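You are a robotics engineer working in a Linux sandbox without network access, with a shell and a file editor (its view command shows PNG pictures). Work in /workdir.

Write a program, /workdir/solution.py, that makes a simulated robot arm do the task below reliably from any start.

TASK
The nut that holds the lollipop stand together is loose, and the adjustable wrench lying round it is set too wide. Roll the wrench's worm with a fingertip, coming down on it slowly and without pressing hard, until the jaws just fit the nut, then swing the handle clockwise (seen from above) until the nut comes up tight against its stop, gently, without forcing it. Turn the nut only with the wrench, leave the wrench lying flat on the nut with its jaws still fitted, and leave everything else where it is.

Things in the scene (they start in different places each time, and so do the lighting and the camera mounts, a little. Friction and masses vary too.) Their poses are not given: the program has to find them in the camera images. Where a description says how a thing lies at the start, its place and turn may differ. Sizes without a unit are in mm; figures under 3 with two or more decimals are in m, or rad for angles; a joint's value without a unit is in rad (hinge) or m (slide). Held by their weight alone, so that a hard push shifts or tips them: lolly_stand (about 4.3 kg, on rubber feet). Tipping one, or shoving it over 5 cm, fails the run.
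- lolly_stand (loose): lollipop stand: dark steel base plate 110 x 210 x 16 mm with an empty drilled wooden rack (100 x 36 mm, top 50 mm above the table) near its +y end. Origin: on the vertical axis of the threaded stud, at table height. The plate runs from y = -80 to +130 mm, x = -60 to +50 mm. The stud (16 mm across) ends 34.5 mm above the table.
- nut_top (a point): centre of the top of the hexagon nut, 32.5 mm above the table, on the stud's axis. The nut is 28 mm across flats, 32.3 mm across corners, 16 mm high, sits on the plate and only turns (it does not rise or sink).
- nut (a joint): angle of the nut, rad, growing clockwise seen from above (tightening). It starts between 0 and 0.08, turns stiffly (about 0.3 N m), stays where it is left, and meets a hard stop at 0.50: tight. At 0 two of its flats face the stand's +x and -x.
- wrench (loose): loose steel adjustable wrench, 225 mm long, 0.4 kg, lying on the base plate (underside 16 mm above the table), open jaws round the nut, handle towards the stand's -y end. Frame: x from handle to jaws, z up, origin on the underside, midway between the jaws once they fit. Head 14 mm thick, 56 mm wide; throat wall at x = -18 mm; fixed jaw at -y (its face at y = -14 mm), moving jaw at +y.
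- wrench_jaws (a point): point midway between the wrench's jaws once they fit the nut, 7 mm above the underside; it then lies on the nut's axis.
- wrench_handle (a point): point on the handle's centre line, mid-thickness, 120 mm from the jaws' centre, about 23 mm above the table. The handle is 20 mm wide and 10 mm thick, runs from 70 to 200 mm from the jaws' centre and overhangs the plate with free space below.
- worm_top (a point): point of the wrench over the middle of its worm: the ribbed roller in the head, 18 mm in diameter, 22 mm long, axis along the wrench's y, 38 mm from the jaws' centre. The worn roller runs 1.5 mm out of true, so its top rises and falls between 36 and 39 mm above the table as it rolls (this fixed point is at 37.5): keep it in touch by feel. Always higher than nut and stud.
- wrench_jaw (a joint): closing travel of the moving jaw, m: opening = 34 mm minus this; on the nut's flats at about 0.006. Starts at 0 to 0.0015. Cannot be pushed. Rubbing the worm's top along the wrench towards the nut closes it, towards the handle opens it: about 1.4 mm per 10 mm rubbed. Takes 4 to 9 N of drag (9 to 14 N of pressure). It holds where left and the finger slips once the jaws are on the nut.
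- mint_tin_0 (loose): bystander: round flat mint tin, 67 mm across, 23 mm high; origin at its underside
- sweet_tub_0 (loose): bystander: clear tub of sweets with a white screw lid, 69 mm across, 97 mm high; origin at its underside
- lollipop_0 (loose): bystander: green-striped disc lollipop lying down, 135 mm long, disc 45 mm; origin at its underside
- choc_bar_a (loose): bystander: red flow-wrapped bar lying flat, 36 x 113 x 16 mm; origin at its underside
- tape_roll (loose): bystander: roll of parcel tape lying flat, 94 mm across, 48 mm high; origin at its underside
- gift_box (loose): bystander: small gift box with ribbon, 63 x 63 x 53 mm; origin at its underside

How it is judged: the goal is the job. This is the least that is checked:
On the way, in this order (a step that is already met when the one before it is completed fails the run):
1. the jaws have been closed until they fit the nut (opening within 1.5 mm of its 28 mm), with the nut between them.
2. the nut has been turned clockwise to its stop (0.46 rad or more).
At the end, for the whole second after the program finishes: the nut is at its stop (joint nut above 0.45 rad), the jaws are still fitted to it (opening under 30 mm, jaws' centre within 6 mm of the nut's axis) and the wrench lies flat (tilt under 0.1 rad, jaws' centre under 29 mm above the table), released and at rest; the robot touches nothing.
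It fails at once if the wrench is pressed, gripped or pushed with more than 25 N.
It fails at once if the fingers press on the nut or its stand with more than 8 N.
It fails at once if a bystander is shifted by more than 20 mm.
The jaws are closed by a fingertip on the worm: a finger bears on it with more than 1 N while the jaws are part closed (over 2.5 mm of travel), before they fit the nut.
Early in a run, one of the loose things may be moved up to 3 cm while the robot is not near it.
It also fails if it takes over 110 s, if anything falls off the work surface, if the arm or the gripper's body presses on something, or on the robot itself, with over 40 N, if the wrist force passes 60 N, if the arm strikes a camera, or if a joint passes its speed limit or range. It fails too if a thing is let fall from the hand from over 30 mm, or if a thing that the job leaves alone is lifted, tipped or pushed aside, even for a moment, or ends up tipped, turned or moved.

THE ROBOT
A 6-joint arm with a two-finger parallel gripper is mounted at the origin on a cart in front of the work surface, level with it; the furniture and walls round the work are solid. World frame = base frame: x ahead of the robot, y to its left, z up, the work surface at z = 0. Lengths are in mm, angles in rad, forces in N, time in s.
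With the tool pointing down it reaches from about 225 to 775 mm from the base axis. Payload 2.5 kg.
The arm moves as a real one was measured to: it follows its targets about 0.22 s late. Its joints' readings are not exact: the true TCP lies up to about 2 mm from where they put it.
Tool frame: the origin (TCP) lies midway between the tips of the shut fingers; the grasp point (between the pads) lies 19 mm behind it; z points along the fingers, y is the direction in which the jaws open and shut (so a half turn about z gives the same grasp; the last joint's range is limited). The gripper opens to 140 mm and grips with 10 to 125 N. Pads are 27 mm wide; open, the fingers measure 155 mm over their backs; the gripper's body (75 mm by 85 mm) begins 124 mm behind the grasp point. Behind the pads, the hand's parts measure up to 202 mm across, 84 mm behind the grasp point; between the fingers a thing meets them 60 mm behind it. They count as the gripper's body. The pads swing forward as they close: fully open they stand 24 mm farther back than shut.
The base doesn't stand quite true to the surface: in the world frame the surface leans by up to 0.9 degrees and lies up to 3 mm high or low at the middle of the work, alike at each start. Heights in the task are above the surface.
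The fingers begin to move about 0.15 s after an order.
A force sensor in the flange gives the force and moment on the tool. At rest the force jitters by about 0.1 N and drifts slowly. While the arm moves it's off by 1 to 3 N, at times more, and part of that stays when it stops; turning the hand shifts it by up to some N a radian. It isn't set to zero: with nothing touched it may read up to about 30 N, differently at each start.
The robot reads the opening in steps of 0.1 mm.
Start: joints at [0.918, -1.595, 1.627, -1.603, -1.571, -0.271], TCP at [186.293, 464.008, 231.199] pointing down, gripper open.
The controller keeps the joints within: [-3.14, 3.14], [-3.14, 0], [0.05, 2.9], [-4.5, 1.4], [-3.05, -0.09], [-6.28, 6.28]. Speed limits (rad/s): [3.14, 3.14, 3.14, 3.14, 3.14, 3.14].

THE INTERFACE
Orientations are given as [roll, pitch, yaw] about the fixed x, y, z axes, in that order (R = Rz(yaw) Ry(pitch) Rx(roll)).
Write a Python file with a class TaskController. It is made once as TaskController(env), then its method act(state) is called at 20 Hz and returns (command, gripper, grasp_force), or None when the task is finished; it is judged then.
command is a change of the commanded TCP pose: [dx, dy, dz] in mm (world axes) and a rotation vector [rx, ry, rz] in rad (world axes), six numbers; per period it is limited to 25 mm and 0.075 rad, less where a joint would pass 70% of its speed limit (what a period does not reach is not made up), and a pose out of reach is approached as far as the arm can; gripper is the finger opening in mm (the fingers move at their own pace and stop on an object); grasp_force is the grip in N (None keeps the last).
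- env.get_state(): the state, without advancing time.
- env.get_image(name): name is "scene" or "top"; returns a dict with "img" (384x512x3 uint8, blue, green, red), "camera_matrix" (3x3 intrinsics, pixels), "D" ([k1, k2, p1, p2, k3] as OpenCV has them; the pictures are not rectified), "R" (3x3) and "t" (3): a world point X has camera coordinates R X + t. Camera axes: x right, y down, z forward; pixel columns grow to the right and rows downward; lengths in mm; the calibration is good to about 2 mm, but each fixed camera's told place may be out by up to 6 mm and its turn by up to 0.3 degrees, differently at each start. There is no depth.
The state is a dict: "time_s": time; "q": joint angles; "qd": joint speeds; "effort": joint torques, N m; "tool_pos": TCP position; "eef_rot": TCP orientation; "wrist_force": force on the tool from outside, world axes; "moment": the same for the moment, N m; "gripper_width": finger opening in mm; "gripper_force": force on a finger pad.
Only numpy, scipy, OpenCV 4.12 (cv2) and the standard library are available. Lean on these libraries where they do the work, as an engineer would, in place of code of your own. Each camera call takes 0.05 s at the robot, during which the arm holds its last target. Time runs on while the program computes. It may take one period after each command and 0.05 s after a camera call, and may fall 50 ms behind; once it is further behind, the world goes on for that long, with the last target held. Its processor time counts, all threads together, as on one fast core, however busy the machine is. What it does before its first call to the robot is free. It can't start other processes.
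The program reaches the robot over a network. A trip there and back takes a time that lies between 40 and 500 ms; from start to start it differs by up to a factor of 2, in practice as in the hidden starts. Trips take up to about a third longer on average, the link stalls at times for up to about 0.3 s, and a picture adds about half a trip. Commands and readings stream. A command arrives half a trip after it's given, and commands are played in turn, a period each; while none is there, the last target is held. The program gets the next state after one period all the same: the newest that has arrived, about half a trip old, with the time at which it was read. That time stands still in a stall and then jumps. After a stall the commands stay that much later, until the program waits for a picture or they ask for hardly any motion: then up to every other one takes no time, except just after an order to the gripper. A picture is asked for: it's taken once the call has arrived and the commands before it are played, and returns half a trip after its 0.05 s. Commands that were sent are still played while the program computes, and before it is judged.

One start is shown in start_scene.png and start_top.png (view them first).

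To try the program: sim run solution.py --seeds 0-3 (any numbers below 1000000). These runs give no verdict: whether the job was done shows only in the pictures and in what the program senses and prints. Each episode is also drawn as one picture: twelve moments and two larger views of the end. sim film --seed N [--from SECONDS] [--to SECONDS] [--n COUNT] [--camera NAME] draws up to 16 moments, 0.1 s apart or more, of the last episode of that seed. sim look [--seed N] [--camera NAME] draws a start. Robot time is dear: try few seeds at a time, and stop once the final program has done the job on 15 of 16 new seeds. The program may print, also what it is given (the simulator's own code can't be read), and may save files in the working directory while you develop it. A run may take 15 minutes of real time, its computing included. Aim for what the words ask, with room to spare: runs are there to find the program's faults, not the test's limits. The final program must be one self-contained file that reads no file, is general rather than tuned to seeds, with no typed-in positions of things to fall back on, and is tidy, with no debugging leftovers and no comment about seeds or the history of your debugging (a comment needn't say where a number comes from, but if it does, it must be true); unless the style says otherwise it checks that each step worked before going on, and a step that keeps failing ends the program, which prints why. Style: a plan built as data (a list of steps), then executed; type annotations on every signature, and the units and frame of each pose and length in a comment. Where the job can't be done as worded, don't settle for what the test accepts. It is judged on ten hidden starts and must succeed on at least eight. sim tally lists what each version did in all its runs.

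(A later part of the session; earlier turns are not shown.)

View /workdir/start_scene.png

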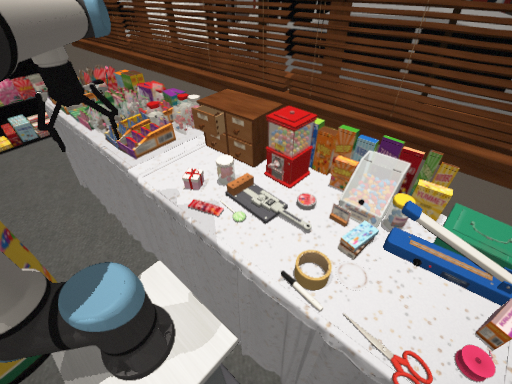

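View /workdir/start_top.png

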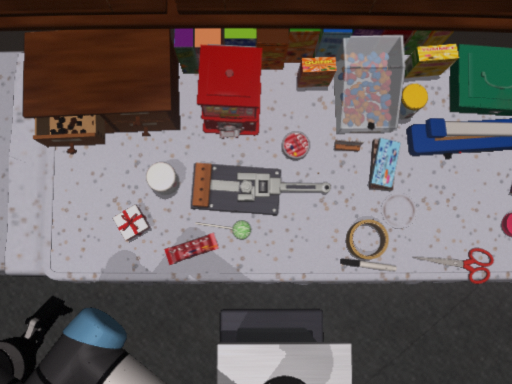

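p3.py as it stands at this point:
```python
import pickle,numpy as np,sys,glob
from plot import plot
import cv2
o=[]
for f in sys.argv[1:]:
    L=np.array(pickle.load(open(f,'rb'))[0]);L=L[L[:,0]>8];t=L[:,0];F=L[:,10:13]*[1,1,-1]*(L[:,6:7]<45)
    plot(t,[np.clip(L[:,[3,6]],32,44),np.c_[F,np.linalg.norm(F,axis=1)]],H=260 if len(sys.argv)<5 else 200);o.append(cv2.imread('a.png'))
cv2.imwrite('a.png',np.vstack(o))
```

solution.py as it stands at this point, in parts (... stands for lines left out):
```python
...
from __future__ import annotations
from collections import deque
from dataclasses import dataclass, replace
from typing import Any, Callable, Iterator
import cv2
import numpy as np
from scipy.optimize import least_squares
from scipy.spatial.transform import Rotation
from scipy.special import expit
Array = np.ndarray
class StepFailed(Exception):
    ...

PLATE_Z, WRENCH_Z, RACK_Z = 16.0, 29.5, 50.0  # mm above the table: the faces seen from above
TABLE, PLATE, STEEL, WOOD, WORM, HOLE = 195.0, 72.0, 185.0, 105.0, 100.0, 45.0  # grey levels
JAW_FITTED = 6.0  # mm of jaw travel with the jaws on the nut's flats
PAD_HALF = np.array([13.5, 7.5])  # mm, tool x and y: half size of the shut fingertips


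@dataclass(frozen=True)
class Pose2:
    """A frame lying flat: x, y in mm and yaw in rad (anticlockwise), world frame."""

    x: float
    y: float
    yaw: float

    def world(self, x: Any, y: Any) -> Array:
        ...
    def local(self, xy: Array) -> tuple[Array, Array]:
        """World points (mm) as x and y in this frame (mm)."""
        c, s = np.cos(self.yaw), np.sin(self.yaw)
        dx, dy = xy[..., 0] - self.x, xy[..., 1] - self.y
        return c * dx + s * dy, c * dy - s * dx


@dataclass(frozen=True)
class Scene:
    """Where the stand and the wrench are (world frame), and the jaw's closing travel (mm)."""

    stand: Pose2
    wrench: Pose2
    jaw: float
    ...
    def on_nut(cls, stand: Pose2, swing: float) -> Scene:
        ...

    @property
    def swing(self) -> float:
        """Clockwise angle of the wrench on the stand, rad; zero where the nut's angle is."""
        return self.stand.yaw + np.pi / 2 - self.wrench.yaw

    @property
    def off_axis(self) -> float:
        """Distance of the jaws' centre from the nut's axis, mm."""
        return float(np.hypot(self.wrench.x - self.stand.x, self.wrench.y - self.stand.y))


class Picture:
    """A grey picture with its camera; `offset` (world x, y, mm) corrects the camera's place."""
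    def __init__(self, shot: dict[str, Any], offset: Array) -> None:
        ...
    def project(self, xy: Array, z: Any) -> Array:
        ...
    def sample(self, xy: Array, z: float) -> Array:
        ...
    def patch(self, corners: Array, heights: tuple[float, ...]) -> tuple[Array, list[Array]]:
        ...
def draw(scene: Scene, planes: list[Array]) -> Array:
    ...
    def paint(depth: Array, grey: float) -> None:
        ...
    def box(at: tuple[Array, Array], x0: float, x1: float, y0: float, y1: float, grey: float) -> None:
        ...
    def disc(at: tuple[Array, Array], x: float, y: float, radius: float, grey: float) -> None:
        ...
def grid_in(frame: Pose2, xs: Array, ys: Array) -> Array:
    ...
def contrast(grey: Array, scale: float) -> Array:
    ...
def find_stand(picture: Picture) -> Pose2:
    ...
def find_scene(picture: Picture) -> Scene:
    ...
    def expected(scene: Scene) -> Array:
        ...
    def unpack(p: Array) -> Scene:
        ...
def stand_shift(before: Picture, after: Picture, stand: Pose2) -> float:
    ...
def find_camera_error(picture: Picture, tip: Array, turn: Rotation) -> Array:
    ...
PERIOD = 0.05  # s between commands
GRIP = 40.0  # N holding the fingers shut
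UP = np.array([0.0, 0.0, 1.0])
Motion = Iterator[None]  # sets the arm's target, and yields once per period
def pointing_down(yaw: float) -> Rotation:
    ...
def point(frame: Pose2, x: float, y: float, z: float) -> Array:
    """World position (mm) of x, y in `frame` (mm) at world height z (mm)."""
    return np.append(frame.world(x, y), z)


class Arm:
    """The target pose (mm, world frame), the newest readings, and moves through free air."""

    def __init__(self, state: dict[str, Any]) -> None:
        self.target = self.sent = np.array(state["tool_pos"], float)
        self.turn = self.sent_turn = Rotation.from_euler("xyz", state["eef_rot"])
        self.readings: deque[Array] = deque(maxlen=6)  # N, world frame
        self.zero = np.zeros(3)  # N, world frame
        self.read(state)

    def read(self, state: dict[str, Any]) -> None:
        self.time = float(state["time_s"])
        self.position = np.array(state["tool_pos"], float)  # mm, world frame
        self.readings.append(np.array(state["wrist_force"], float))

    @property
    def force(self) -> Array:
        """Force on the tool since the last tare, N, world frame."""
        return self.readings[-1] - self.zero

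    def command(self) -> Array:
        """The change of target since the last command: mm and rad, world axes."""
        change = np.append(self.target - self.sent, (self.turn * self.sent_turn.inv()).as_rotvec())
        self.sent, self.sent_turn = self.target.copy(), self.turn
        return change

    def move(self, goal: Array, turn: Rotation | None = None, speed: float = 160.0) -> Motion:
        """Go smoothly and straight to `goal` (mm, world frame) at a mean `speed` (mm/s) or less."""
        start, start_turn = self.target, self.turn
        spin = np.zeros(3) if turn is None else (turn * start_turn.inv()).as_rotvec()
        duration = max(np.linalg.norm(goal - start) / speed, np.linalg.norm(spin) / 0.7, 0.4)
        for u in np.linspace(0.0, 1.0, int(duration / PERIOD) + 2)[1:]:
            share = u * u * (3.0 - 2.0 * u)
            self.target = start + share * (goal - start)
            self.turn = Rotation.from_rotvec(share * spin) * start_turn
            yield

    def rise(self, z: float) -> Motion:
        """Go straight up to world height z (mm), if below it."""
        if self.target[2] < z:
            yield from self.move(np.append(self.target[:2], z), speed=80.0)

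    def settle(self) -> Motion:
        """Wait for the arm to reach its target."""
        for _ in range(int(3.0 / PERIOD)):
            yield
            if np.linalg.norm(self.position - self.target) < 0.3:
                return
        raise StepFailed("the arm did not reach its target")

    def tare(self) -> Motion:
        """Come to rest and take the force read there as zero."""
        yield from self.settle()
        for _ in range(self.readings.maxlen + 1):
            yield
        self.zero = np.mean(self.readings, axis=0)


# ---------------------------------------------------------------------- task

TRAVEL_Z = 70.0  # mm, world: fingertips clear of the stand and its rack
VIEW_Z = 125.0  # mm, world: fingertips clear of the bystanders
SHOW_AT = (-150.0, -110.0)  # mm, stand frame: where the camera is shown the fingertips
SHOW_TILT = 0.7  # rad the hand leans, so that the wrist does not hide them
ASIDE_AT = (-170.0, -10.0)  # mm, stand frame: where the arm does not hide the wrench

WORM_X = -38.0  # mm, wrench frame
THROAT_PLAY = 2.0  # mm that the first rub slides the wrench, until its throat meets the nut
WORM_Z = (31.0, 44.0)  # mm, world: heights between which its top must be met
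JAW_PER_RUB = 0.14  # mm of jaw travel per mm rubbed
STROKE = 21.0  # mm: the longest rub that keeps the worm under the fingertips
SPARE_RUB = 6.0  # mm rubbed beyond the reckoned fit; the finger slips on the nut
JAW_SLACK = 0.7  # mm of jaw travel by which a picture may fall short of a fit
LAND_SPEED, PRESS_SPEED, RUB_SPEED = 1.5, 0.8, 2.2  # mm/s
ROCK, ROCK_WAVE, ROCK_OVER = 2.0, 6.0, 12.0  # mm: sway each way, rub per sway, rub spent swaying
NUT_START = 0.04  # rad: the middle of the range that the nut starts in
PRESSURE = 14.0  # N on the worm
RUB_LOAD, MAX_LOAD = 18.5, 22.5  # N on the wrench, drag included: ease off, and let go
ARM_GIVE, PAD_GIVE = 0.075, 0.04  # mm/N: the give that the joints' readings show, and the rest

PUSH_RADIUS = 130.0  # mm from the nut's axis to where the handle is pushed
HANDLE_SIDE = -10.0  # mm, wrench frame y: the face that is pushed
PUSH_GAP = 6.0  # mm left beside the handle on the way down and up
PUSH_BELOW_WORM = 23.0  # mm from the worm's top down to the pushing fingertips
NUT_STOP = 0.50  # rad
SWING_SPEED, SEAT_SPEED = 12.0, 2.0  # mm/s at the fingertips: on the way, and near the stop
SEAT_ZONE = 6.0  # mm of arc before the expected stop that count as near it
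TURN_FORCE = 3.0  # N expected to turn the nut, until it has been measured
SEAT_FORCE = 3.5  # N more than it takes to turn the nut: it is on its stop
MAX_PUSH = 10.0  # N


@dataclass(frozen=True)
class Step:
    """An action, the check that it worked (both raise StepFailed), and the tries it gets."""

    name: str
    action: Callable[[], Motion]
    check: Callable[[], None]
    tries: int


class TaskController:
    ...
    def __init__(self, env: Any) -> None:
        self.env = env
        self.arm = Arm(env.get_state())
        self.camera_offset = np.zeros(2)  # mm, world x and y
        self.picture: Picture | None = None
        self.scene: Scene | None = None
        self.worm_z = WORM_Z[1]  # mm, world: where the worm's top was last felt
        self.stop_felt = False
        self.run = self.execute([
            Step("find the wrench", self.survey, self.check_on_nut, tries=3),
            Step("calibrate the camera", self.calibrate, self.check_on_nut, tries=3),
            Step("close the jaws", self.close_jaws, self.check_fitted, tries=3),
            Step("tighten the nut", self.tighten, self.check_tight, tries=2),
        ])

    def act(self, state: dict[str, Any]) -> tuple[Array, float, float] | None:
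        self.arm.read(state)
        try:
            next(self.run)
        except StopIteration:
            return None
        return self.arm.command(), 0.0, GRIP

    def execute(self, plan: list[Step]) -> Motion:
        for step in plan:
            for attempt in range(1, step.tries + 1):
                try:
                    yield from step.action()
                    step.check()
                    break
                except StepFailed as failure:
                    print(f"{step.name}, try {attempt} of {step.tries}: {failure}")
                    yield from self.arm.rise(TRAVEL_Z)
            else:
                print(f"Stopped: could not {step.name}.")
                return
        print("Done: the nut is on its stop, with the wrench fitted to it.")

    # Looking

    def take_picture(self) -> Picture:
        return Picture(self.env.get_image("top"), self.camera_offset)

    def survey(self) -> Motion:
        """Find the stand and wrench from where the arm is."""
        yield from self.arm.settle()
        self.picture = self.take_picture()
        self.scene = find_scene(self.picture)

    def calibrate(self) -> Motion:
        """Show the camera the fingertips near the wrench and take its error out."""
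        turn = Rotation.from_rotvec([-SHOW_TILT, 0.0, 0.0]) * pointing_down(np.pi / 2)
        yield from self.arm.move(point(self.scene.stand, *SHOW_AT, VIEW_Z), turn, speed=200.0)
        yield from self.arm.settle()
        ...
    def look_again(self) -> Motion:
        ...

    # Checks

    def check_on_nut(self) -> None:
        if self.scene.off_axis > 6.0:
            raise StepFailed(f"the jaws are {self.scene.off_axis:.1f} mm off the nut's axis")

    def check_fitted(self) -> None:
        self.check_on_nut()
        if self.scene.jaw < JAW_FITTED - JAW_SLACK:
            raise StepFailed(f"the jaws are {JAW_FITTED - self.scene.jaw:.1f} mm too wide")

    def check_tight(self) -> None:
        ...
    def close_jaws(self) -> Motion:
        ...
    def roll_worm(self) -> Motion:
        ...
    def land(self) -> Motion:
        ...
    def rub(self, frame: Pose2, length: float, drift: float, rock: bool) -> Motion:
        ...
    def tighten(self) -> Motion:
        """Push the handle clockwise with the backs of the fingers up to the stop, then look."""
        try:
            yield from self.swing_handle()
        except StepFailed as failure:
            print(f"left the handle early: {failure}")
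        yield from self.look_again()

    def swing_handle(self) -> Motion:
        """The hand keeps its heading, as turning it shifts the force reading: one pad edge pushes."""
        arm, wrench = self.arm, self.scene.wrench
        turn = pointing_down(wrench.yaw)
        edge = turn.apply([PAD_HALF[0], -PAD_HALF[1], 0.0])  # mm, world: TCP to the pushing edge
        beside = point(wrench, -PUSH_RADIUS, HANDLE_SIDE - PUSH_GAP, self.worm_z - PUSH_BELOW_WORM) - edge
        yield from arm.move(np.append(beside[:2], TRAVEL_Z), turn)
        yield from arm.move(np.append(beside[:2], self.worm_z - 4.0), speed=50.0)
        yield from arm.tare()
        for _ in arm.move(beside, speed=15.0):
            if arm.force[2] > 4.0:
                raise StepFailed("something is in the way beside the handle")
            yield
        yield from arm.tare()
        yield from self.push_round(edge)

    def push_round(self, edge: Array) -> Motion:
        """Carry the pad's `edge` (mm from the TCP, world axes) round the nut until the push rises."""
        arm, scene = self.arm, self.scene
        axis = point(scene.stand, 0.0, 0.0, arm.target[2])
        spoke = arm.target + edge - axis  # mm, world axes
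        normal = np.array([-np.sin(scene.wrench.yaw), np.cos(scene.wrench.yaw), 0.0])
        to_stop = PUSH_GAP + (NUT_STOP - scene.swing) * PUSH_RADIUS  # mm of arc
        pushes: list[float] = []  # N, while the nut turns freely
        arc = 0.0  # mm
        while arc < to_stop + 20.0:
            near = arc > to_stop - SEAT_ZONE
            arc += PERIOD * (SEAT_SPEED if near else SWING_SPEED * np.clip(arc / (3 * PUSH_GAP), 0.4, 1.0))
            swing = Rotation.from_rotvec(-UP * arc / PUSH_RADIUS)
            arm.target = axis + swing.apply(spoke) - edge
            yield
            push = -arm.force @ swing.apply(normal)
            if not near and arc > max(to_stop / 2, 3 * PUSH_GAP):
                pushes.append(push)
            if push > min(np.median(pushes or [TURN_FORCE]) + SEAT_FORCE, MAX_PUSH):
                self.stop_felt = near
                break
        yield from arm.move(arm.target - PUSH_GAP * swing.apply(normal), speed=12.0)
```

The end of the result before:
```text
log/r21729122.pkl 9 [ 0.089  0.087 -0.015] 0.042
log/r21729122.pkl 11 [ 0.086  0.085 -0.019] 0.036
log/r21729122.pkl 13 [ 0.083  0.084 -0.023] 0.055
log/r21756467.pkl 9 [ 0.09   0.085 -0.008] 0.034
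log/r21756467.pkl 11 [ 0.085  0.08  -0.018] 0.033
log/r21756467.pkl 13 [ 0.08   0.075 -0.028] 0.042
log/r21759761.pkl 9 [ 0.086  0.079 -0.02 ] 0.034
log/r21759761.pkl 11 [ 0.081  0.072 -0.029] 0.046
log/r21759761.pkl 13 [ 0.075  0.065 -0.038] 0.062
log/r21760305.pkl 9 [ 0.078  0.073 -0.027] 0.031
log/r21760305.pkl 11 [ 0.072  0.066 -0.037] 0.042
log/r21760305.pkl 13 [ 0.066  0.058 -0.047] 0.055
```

```bash
cd /workdir; python3 - <<'E'
s=open('solution.py').read()
a=s.index("WORM_X = -38.0");b=s.index("@dataclass(frozen=True)\nclass Step")
s=s[:a]+'''WORM_X = -38.0  # mm, wrench frame
WORM_Z = (31.0, 44.0)  # mm, world: heights between which its top must be met
THROAT_X = -2.0  # mm, wrench frame: the nut's axis once rubbing has slid the throat up to the nut
JAW_PER_RUB = 0.14  # mm of jaw travel per mm rubbed
STROKE = 21.0  # mm: the longest rub that keeps the worm under the fingertips
SPARE_RUB = 7.0  # mm rubbed beyond the reckoned fit; the finger slips once the jaws are on the nut
MAX_SLANT = 0.27  # mm sideways per mm rubbed
NUT_START = 0.04  # rad: the middle of the range that the nut starts in
ROUGH_GAP, FITTED_GAP = 2.5, 0.8  # mm too wide, as seen: at the nut's corners, and on its flats
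LAND_SPEED, PRESS_SPEED, RUB_SPEED = 1.6, 0.9, 2.2  # mm/s
PRESSURE = 13.5  # N on the worm
RUB_LOAD, MAX_LOAD = 17.5, 22.0  # N on the wrench, drag included: ease off, and let go
ARM_GIVE = 0.083  # mm the arm is seen to rise per N that pushes the hand up, or away from the base
PAD_GIVE = 0.04  # mm/N: give at the contact, which the joints' readings do not show

PUSH_RADIUS = 130.0  # mm along the handle from the nut's axis to where it is pushed
HANDLE_SIDE = -10.0  # mm, wrench frame y: the face that is pushed
PUSH_GAP = 6.0  # mm left beside the handle on the way down
PUSH_BELOW_WORM = 23.0  # mm from the worm's top down to the pushing fingertips
NUT_STOP = 0.50  # rad
SWING_SPEED, SEAT_SPEED = 12.0, 4.0  # mm/s at the fingertips: on the way, and near the stop
WIND_UP = 35.0  # mm of arc past the stop allowed for the jaws' play and spring
TURN_FORCE = 3.0  # N expected to turn the nut, until it has been measured
SEAT_FORCE = 2.5  # N more than it takes to turn the nut: it is on its stop
MAX_PUSH = 9.0  # N


'''+s[b:]
s=s.replace('''            Step("close the jaws", self.close_jaws, self.check_fitted, tries=3),
            Step("tighten the nut", self.tighten, self.check_tight, tries=2),
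''','''            Step("close the jaws", self.close_jaws, self.check_closed, tries=3, look_after=True),
            Step("seat the jaws", self.seat_jaws, self.check_fitted, tries=3, look_after=True),
            Step("tighten the nut", self.swing_handle, self.check_tight, tries=2, look_after=True),
''')
s=s.replace("    tries: int\n","    tries: int\n    look_after: bool = False  # the action touches the wrench, so the check needs a new picture\n")
s=s.replace("        self.stop_felt = False\n        self.run","        self.turn_force = TURN_FORCE  # N\n        self.stop_felt = False\n        self.run")
a=s.index("    def execute");b=s.index("    # Looking")
s=s[:a]+'''    def execute(self, plan: list[Step]) -> Motion:
        for step in plan:
            for attempt in range(1, step.tries + 1):
                try:
                    yield from self.attempt(step)
                    break
                except StepFailed as failure:
                    print(f"{step.name}, try {attempt} of {step.tries}: {failure}")
            else:
                print(f"Stopped: could not {step.name}.")
                return
        print("Done: the nut is on its stop, with the wrench fitted to it.")

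    def attempt(self, step: Step) -> Motion:
        """One try at a step. After contact, even if it was cut short, the picture decides."""
        try:
            yield from step.action()
        except StepFailed as failure:
            if not step.look_after:
                raise
            print(f"{step.name}, cut short: {failure}")
        if step.look_after:
            yield from self.look_again()
        step.check()

'''+s[b:]
a=s.index("    def check_fitted");b=s.index("    def land")
s=s[:a]+'''    def check_gap(self, allowed: float) -> None:
        self.check_on_nut()
        if self.scene.gap > allowed:
            raise StepFailed(f"the jaws are {self.scene.gap:.1f} mm too wide")

    def check_closed(self) -> None:
        self.check_gap(ROUGH_GAP)

    def check_fitted(self) -> None:
        self.check_gap(FITTED_GAP)

    def check_tight(self) -> None:
        self.check_fitted()
        if not self.stop_felt or self.scene.swing < NUT_STOP - 0.025:
            raise StepFailed(f"the nut is not on its stop (wrench at {self.scene.swing:.2f} rad)")

    # Rolling the worm

    def close_jaws(self) -> Motion:
        """Rub straight towards the nut until the jaws should be up to it."""
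        distance = float(np.clip(self.scene.gap / JAW_PER_RUB, SPARE_RUB, 2 * STROKE))
        strokes = int(np.ceil(distance / STROKE))
        yield from self.roll_worm(strokes, distance / strokes, 0.0)

    def seat_jaws(self) -> Motion:
        """Rub once more, at a slant that turns the wrench square to the nut.

        Jaws that meet the nut askew wedge on its corners, short of the flats. The slant is
        generous, as part of it is lost to slip and the jaws hold once they are square.
        """
        drift = 1.5 * (NUT_START - self.scene.swing) * -WORM_X  # mm, wrench frame y
        length = min(max(self.scene.gap / JAW_PER_RUB + SPARE_RUB, abs(drift) / MAX_SLANT), STROKE)
        yield from self.roll_worm(1, length, float(np.clip(drift / length, -MAX_SLANT, MAX_SLANT)))

    def roll_worm(self, strokes: int, length: float, slant: float) -> Motion:
        """Make strokes of `length` mm over the worm, going `slant` mm sideways per mm."""
        arm, wrench = self.arm, self.scene.wrench
        heading = wrench.world(1.0, slant) - wrench.world(0.0, 0.0)  # world x, y per mm rubbed
        start = WORM_X - length / 2  # mm, wrench frame x
        yield from arm.move(point(wrench, start, 0.0, TRAVEL_Z), pointing_down(wrench.yaw))
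        if stand_shift(self.picture, self.take_picture(), self.scene.stand) > 3.0:
            raise StepFailed("the stand has been moved")
        slide = wrench.local(self.scene.stand.world(0.0, 0.0))[0] - THROAT_X  # mm the wrench will give
        for stroke in range(strokes):
            above = min(self.worm_z + 1.5, WORM_Z[1])
            yield from arm.move(point(wrench, start + slide * min(stroke, 1), 0.0, above), speed=30.0)
            yield from arm.tare()
            yield from self.land()
            yield from self.rub(heading, length)
            yield from arm.rise(self.worm_z + 2.5)

'''+s[b:]
a=s.index("    def rub(");b=s.index("    def swing_handle")
s=s[:a]+'''    def rub(self, heading: Array, length: float) -> Motion:
        """Drag the worm's top `length` mm along `heading` (world x, y), following its rise and fall."""
        arm, start = self.arm, self.arm.target[:2]
        outward = start / np.linalg.norm(start)  # world x, y: away from the robot's base
        rubbed = trim = 0.0  # mm along the stroke; mm of height learnt from the force error
        for _ in range(int((2.0 * length / RUB_SPEED + 3.0) / PERIOD)):
            load = np.linalg.norm(arm.force)
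            if load > MAX_LOAD:
                raise StepFailed(f"{load:.0f} N on the wrench")
            excess = max(arm.force[2] - PRESSURE, load - RUB_LOAD)  # N
            if rubbed > 1.0:
                trim += 0.05 * np.clip(excess, -3.0, 3.0) * PERIOD
            sag = ARM_GIVE * (arm.force[2] - excess + arm.force[:2] @ outward)
            z = arm.position[2] + PAD_GIVE * excess - sag + trim
            rubbed += RUB_SPEED * PERIOD * np.clip((5.0 - abs(excess)) / 2.5, 0.0, 1.0)
            arm.target = np.append(start + rubbed * heading, max(z, arm.target[2] - PRESS_SPEED * PERIOD))
            self.worm_z = arm.position[2] + PAD_GIVE * arm.force[2]
            if rubbed >= length:
                return
            yield
        raise StepFailed("the pressure on the worm could not be held")

    # Swinging the handle

'''+s[b:]
s=s.replace('''"""The hand keeps its heading, as turning it shifts the force reading: one pad edge pushes."""''','''"""Put the shut fingers down beside the handle and push it clockwise to the stop.

        The hand keeps its heading, as turning it shifts the force reading: one pad edge pushes.
        """''')
a=s.index("        pushes: list[float]")
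s=s[:a]+'''        pushes: list[float] = []  # N, while the nut turns freely
        self.stop_felt = False
        arc = 0.0  # mm
        while arc < to_stop + WIND_UP:
            near = arc > to_stop - PUSH_GAP / 2
            arc += PERIOD * (SEAT_SPEED if near else SWING_SPEED * np.clip(arc / (2 * PUSH_GAP), 0.5, 1.0))
            swing = Rotation.from_rotvec(-UP * arc / PUSH_RADIUS)
            arm.target = axis + swing.apply(spoke) - edge
            yield
            push = (arm.zero - np.mean(arm.readings, axis=0)) @ swing.apply(normal)
            if not near and arc > to_stop / 2 + 2 * PUSH_GAP:
                pushes.append(push)
                self.turn_force = float(np.median(pushes))
            if push > (min(self.turn_force + SEAT_FORCE, MAX_PUSH) if near else MAX_PUSH):
                self.stop_felt = near
                break
        sprung_back = Rotation.from_rotvec(-UP * (min(arc, to_stop) - PUSH_GAP) / PUSH_RADIUS)
        yield from arm.move(axis + sprung_back.apply(spoke) - edge, speed=15.0)
'''
s=s.replace('''    @property
    def off_axis''','''    @property
    def gap(self) -> float:
        """How much wider than the nut the jaws are, mm."""
        return max(JAW_FITTED - self.jaw, 0.0)

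    @property
    def off_axis''')
open('solution.py','w').write(s)
p=open('p3.py').read().replace("L[:,0]>8","L[:,0]>9");open('p3.py','w').write(p)
E
cat solution.py dev_tail.py > dev.py; sim run dev.py --seeds 0-3 | tee out; python3 p3.py $(grep -o '/workdir/log/r.*pkl' out)
```

View /workdir/a.png

```text
seed 0: ran (78.73 s, 1.31 s of it while the program computed)
  peaks (forces smoothed over 0.04 s; joint_speed as a share of its limit): {'wrist_N': 19.0, 'joint_speed': 0.29}
  printed:
    t=0.0 stand [525.42, 82.452, 0.029] swing -0.029 nut in wrench [-0.1  3.4] jaw 1.15
    cam [-4.5 -1.5]
    t=4.2 stand [520.902, 80.963, 0.029] swing -0.029 nut in wrench [-0.1  3.4] jaw 1.21
    shift 0.0
    t=37.1 stand [520.901, 80.971, 0.029] swing -0.094 nut in wrench [-2.3  1.7] jaw 4.46
    shift 0.0
    t=56.0 stand [520.892, 81.012, 0.029] swing 0.037 nut in wrench [-2.3  0.9] jaw 5.82
    t=76.6 stand [520.881, 80.972, 0.029] swing 0.509 nut in wrench [-2.3  0. ] jaw 6.10
    Done: the nut is on its stop, with the wrench fitted to it.
    /workdir/log/r21788121.pkl
seed 1: ran (79.91 s, 1.47 s of it while the program computed)
  peaks (forces smoothed over 0.04 s; joint_speed as a share of its limit): {'wrist_N': 19.41, 'joint_speed': 0.27}
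  printed:
    t=0.0 stand [540.179, 123.259, -0.073] swing -0.053 nut in wrench [0.4 3.7] jaw 0.28
    cam [  3. -10.]
    t=3.7 stand [543.143, 113.257, -0.074] swing -0.054 nut in wrench [0.4 3.8] jaw 0.31
    shift 0.0
    t=38.3 stand [543.093, 113.349, -0.074] swing -0.104 nut in wrench [-1.9  2.3] jaw 4.67
    shift 0.0
    t=56.6 stand [543.115, 113.253, -0.073] swing 0.029 nut in wrench [-2.2  1.5] jaw 6.10
    t=77.8 stand [542.978, 113.233, -0.074] swing 0.528 nut in wrench [-2.2  1.3] jaw 6.01
    Done: the nut is on its stop, with the wrench fitted to it.
    /workdir/log/r21789463.pkl
seed 2: ran (73.78 s, 1.37 s of it while the program computed)
  peaks (forces smoothed over 0.04 s; joint_speed as a share of its limit): {'wrist_N': 17.94, 'joint_speed': 0.3}
  printed:
    t=0.0 stand [517.352, 69.811, -0.073] swing 0.065 nut in wrench [-0.6  3. ] jaw 0.78
    cam [-6.  -2.5]
    t=3.8 stand [511.32, 67.264, -0.073] swing 0.064 nut in wrench [-0.7  3. ] jaw 0.82
    shift 0.0
    t=37.0 stand [511.315, 67.174, -0.073] swing -0.028 nut in wrench [-2.5  1.2] jaw 5.75
    shift 0.0
    t=52.2 stand [511.295, 67.117, -0.073] swing 0.010 nut in wrench [-3.2  0.7] jaw 6.26
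    t=71.8 stand [511.243, 66.98, -0.074] swing 0.516 nut in wrench [-3.2 -0.3] jaw 6.00
    Done: the nut is on its stop, with the wrench fitted to it.
    /workdir/log/r21787735.pkl
seed 3: ran (75.63 s, 1.57 s of it while the program computed)
  peaks (forces smoothed over 0.04 s; joint_speed as a share of its limit): {'wrist_N': 18.14, 'joint_speed': 0.29}
  printed:
    t=0.0 stand [504.064, 57.877, 0.103] swing 0.053 nut in wrench [1.2 2. ] jaw 0.18
    cam [-2.5  2. ]
    t=4.3 stand [501.579, 59.87, 0.104] swing 0.053 nut in wrench [1.2 2. ] jaw 0.20
    shift 0.0
    t=39.8 stand [501.537, 59.954, 0.103] swing -0.001 nut in wrench [-1.7  0.9] jaw 5.37
    shift 0.0
    t=53.9 stand [501.539, 59.936, 0.103] swing 0.049 nut in wrench [-1.8  0.4] jaw 6.21
    t=73.5 stand [501.508, 59.959, 0.103] swing 0.512 nut in wrench [-1.1  0.3] jaw 6.07
    Done: the nut is on its stop, with the wrench fitted to it.
    /workdir/log/r21787889.pkl
seed 0 drawn, picture: /workdir/pics/film_19_0.png
seed 1 drawn, picture: /workdir/pics/film_19_1.png
seed 2 drawn, picture: /workdir/pics/film_19_2.png
seed 3 drawn, picture: /workdir/pics/film_19_3.png
4 run
```

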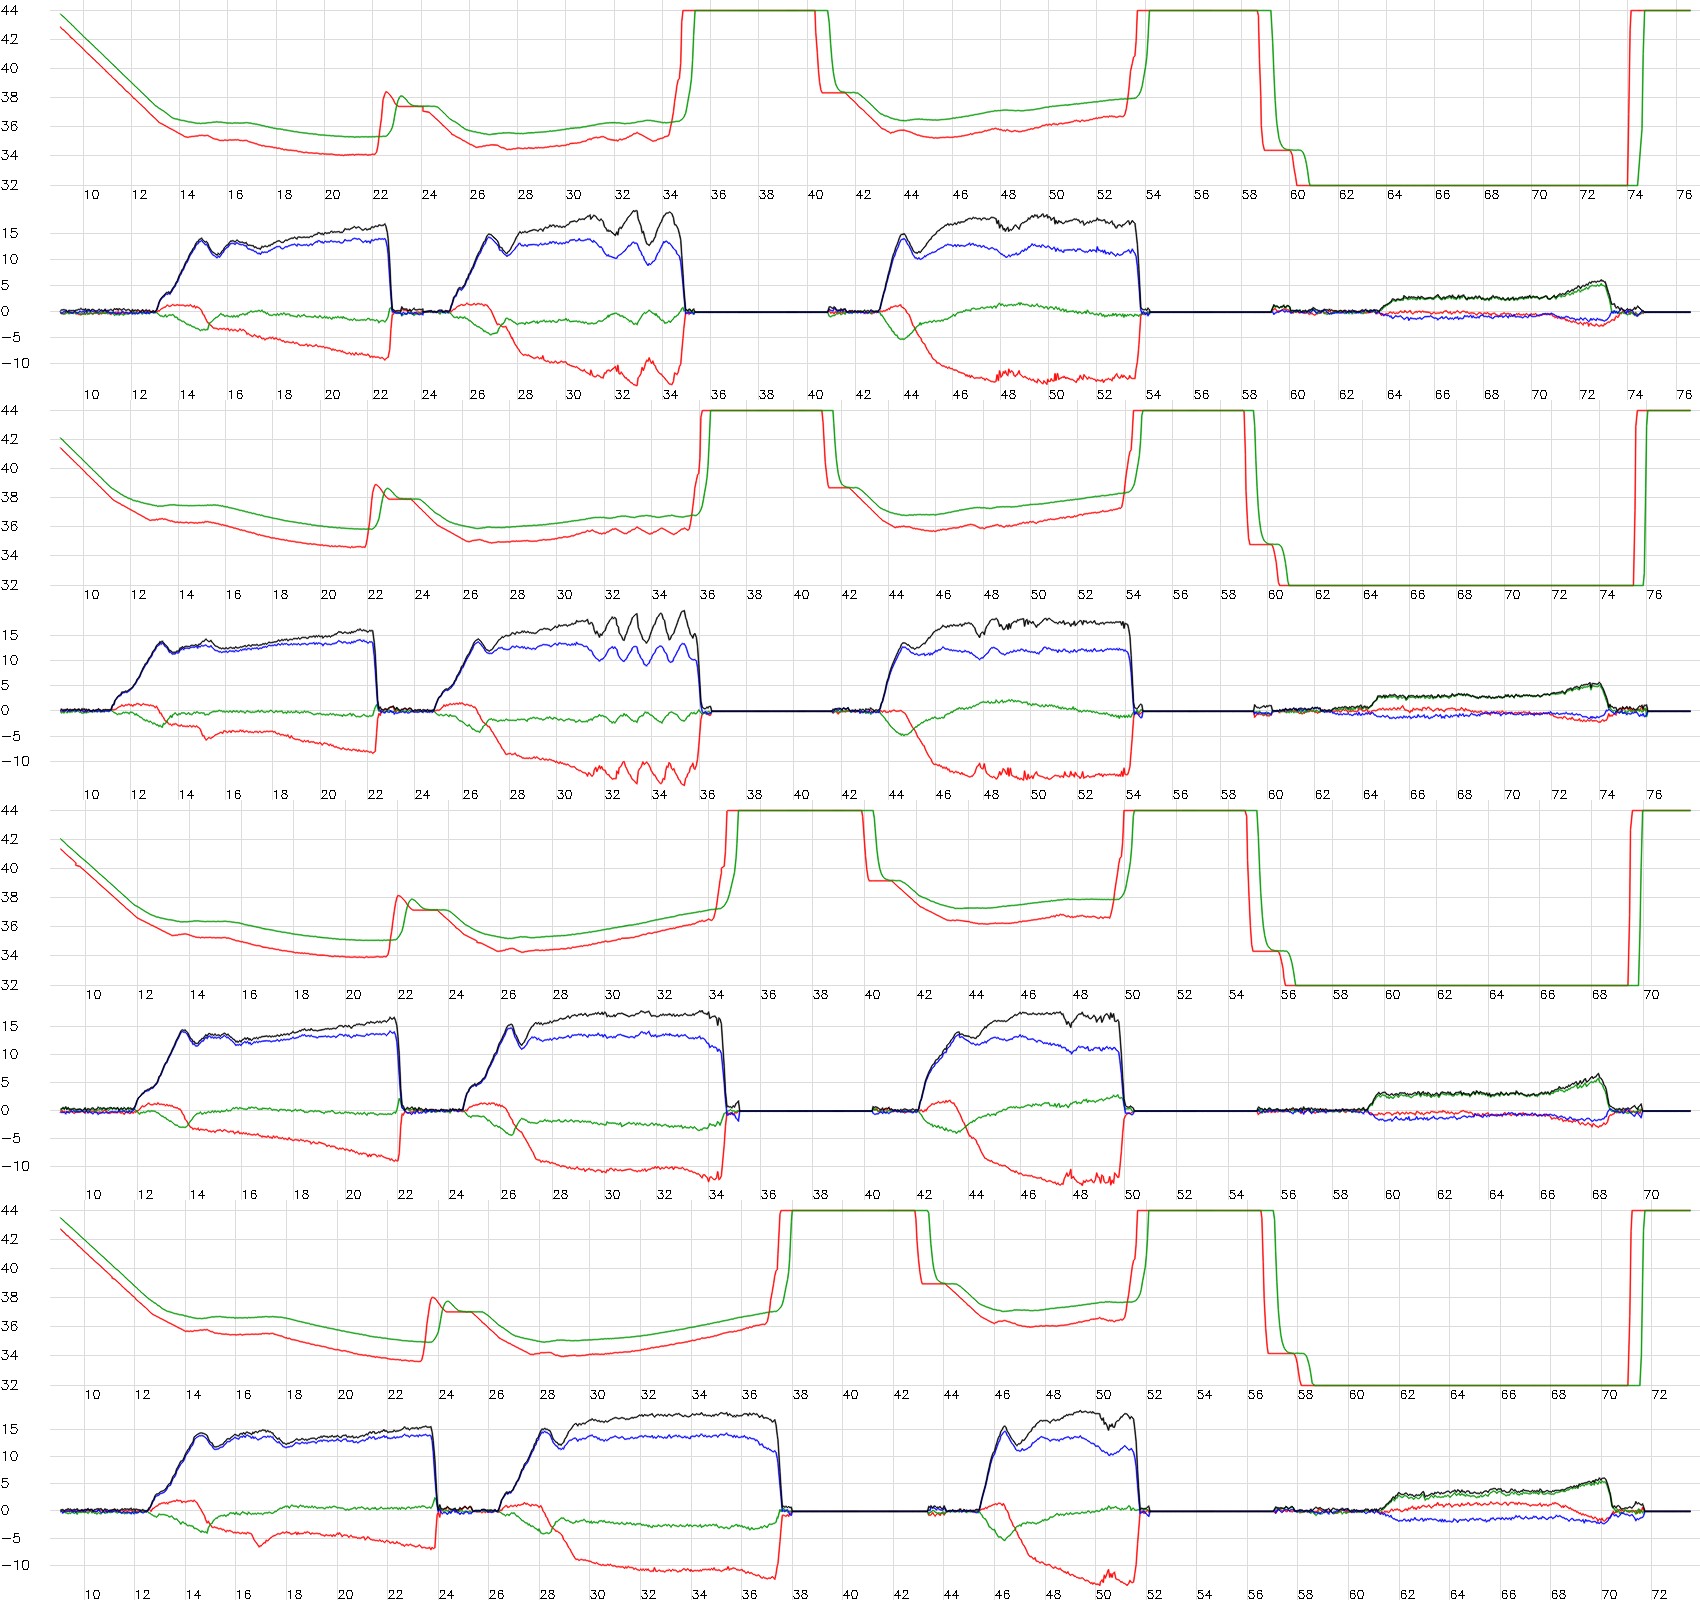

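```bash
cd /workdir; python3 - <<'E'
s=open('solution.py').read()
s=s.replace('''            excess = max(arm.force[2] - PRESSURE, load - RUB_LOAD)  # N
''','''            wanted = PRESSURE if load < PRESSURE else min(PRESSURE, RUB_LOAD * arm.force[2] / load)  # N
            excess = arm.force[2] - wanted
''').replace("(arm.force[2] - excess + arm.force[:2] @ outward)","(wanted + arm.force[:2] @ outward)  # mm, measured height to target")
s=s.replace("arm.move(beside, speed=15.0)","arm.move(beside, speed=7.0)")
s=s.replace('''        print("Done: the nut is on its stop, with the wrench fitted to it.")''','''        print(f"Done: stop felt; wrench at {self.scene.swing:.3f} rad, jaws {self.scene.gap:.1f} mm wide of "
              f"the nut and {self.scene.off_axis:.1f} mm off its axis.")''')
open('solution.py','w').write(s)
E
cat solution.py dev_tail.py > dev.py; sim run dev.py --seeds 100-105 | tee out; python3 p3.py $(grep -o '/workdir/log/r.*pkl' out)
```

View /workdir/a.png

```text
seed 100: ran (87.88 s, 2.0 s of it while the program computed)
  peaks (forces smoothed over 0.04 s; joint_speed as a share of its limit): {'wrist_N': 18.59, 'joint_speed': 0.27}
  printed:
    t=0.0 stand [548.291, 100.147, -0.058] swing -0.059 nut in wrench [0.3 4.1] jaw 0.54
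    cam [1. 4.]
    t=4.4 stand [549.158, 104.107, -0.059] swing -0.060 nut in wrench [0.2 4.3] jaw 0.50
    shift 0.0
    t=39.8 stand [549.207, 104.204, -0.058] swing -0.125 nut in wrench [-2.5  2.3] jaw 4.67
    shift 0.0
    t=59.1 stand [549.271, 104.203, -0.057] swing -0.011 nut in wrench [-2.5  1.6] jaw 5.88
    t=85.6 stand [549.131, 104.213, -0.058] swing 0.557 nut in wrench [-2.8  0.9] jaw 5.85
    Done: stop felt; wrench at 0.557 rad, jaws 0.1 mm wide of the nut and 3.0 mm off its axis.
    /workdir/log/r21814480.pkl
seed 101: ran (79.83 s, 1.44 s of it while the program computed)
  peaks (forces smoothed over 0.04 s; joint_speed as a share of its limit): {'wrist_N': 17.85, 'joint_speed': 0.28}
  printed:
    t=0.0 stand [557.673, 80.188, -0.084] swing 0.041 nut in wrench [1.8 3.3] jaw -0.03
    cam [-2.5 -3.5]
    t=4.0 stand [555.126, 76.664, -0.085] swing 0.041 nut in wrench [1.8 3.3] jaw 0.02
    shift 0.0
    t=39.7 stand [555.119, 76.791, -0.085] swing -0.047 nut in wrench [-1.3  1.5] jaw 5.13
    shift 0.0
    t=56.6 stand [555.112, 76.803, -0.084] swing -0.006 nut in wrench [-1.6  1.1] jaw 5.95
    t=77.7 stand [555.055, 76.829, -0.085] swing 0.529 nut in wrench [-1.6  1.2] jaw 5.89
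    Done: stop felt; wrench at 0.529 rad, jaws 0.1 mm wide of the nut and 2.0 mm off its axis.
    /workdir/log/r21811392.pkl
seed 102: ran (81.67 s, 1.96 s of it while the program computed)
  peaks (forces smoothed over 0.04 s; joint_speed as a share of its limit): {'wrist_N': 18.84, 'joint_speed': 0.29}
  printed:
    t=0.0 stand [524.665, 64.311, 0.004] swing -0.008 nut in wrench [0.6 3.5] jaw 0.50
    cam [-6.5 -6.5]
    t=4.3 stand [518.122, 57.808, 0.004] swing -0.008 nut in wrench [0.6 3.6] jaw 0.49
    shift 0.0
    t=38.9 stand [518.116, 57.789, 0.004] swing -0.060 nut in wrench [-2.2  2.4] jaw 4.17
    shift 0.0
    t=57.4 stand [518.055, 57.85, 0.004] swing 0.070 nut in wrench [-2.4  1.2] jaw 6.16
    t=79.6 stand [517.945, 57.924, 0.003] swing 0.509 nut in wrench [-2.2  0.9] jaw 6.04
    Done: stop felt; wrench at 0.509 rad, jaws 0.0 mm wide of the nut and 2.4 mm off its axis.
    /workdir/log/r21811025.pkl
seed 103: ran (75.03 s, 1.95 s of it while the program computed)
  peaks (forces smoothed over 0.04 s; joint_speed as a share of its limit): {'wrist_N': 17.87, 'joint_speed': 0.3}
  printed:
    t=0.0 stand [506.873, 117.039, 0.194] swing 0.056 nut in wrench [-0.5  2.5] jaw 1.20
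    cam [ -2.  -13.5]
    t=4.2 stand [505.042, 103.589, 0.191] swing 0.052 nut in wrench [-0.5  2.3] jaw 1.31
    shift 0.0
    t=35.5 stand [504.837, 103.595, 0.194] swing -0.047 nut in wrench [-2.3  0.9] jaw 5.32
    shift 0.0
    t=52.5 stand [504.844, 103.578, 0.194] swing 0.001 nut in wrench [-2.4  0.4] jaw 6.25
    t=73.0 stand [504.83, 103.591, 0.194] swing 0.521 nut in wrench [-2.3 -0.1] jaw 6.22
    Done: stop felt; wrench at 0.521 rad, jaws 0.0 mm wide of the nut and 2.3 mm off its axis.
    /workdir/log/r21810050.pkl
seed 104: ran (78.94 s, 1.48 s of it while the program computed)
  peaks (forces smoothed over 0.04 s; joint_speed as a share of its limit): {'wrist_N': 18.07, 'joint_speed': 0.27}
  printed:
    t=0.0 stand [542.707, 101.632, -0.039] swing 0.011 nut in wrench [0.3 3. ] jaw 1.23
    cam [ 6.  -4.5]
    t=4.1 stand [548.688, 97.135, -0.039] swing 0.011 nut in wrench [0.3 3. ] jaw 1.26
    shift 0.0
    t=36.4 stand [548.686, 97.254, -0.039] swing -0.054 nut in wrench [-2.1  1.9] jaw 4.99
    shift 0.0
    t=54.8 stand [548.652, 97.157, -0.039] swing 0.039 nut in wrench [-2.6  1.1] jaw 6.47
    t=76.7 stand [548.551, 97.353, -0.04] swing 0.511 nut in wrench [-2.4  0.9] jaw 6.45
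    Done: stop felt; wrench at 0.511 rad, jaws 0.0 mm wide of the nut and 2.6 mm off its axis.
    /workdir/log/r21829422.pkl
seed 105: ran (81.45 s, 1.29 s of it while the program computed)
  peaks (forces smoothed over 0.04 s; joint_speed as a share of its limit): {'wrist_N': 18.39, 'joint_speed': 0.29}
  printed:
    t=0.0 stand [521.268, 114.096, -0.019] swing -0.052 nut in wrench [1.5 3. ] jaw 0.79
    cam [ -5.5 -12.5]
    t=3.7 stand [515.717, 101.58, -0.019] swing -0.053 nut in wrench [1.5 3. ] jaw 0.81
    shift 0.0
    t=36.6 stand [515.734, 101.641, -0.019] swing -0.101 nut in wrench [-1.9  1.9] jaw 4.65
    shift 0.0
    t=55.0 stand [515.758, 101.631, -0.019] swing 0.022 nut in wrench [-2.   1.3] jaw 5.97
    t=79.5 stand [515.721, 101.529, -0.019] swing 0.548 nut in wrench [-1.9  0.7] jaw 6.11
    Done: stop felt; wrench at 0.548 rad, jaws 0.0 mm wide of the nut and 2.0 mm off its axis.
    /workdir/log/r21831377.pkl
seed 100 drawn, picture: /workdir/pics/film_25_100.png
seed 101 drawn, picture: /workdir/pics/film_25_101.png
seed 102 drawn, picture: /workdir/pics/film_25_102.png
seed 103 drawn, picture: /workdir/pics/film_25_103.png
seed 104 drawn, picture: /workdir/pics/film_25_104.png
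seed 105 drawn, picture: /workdir/pics/film_25_105.png
6 run
```

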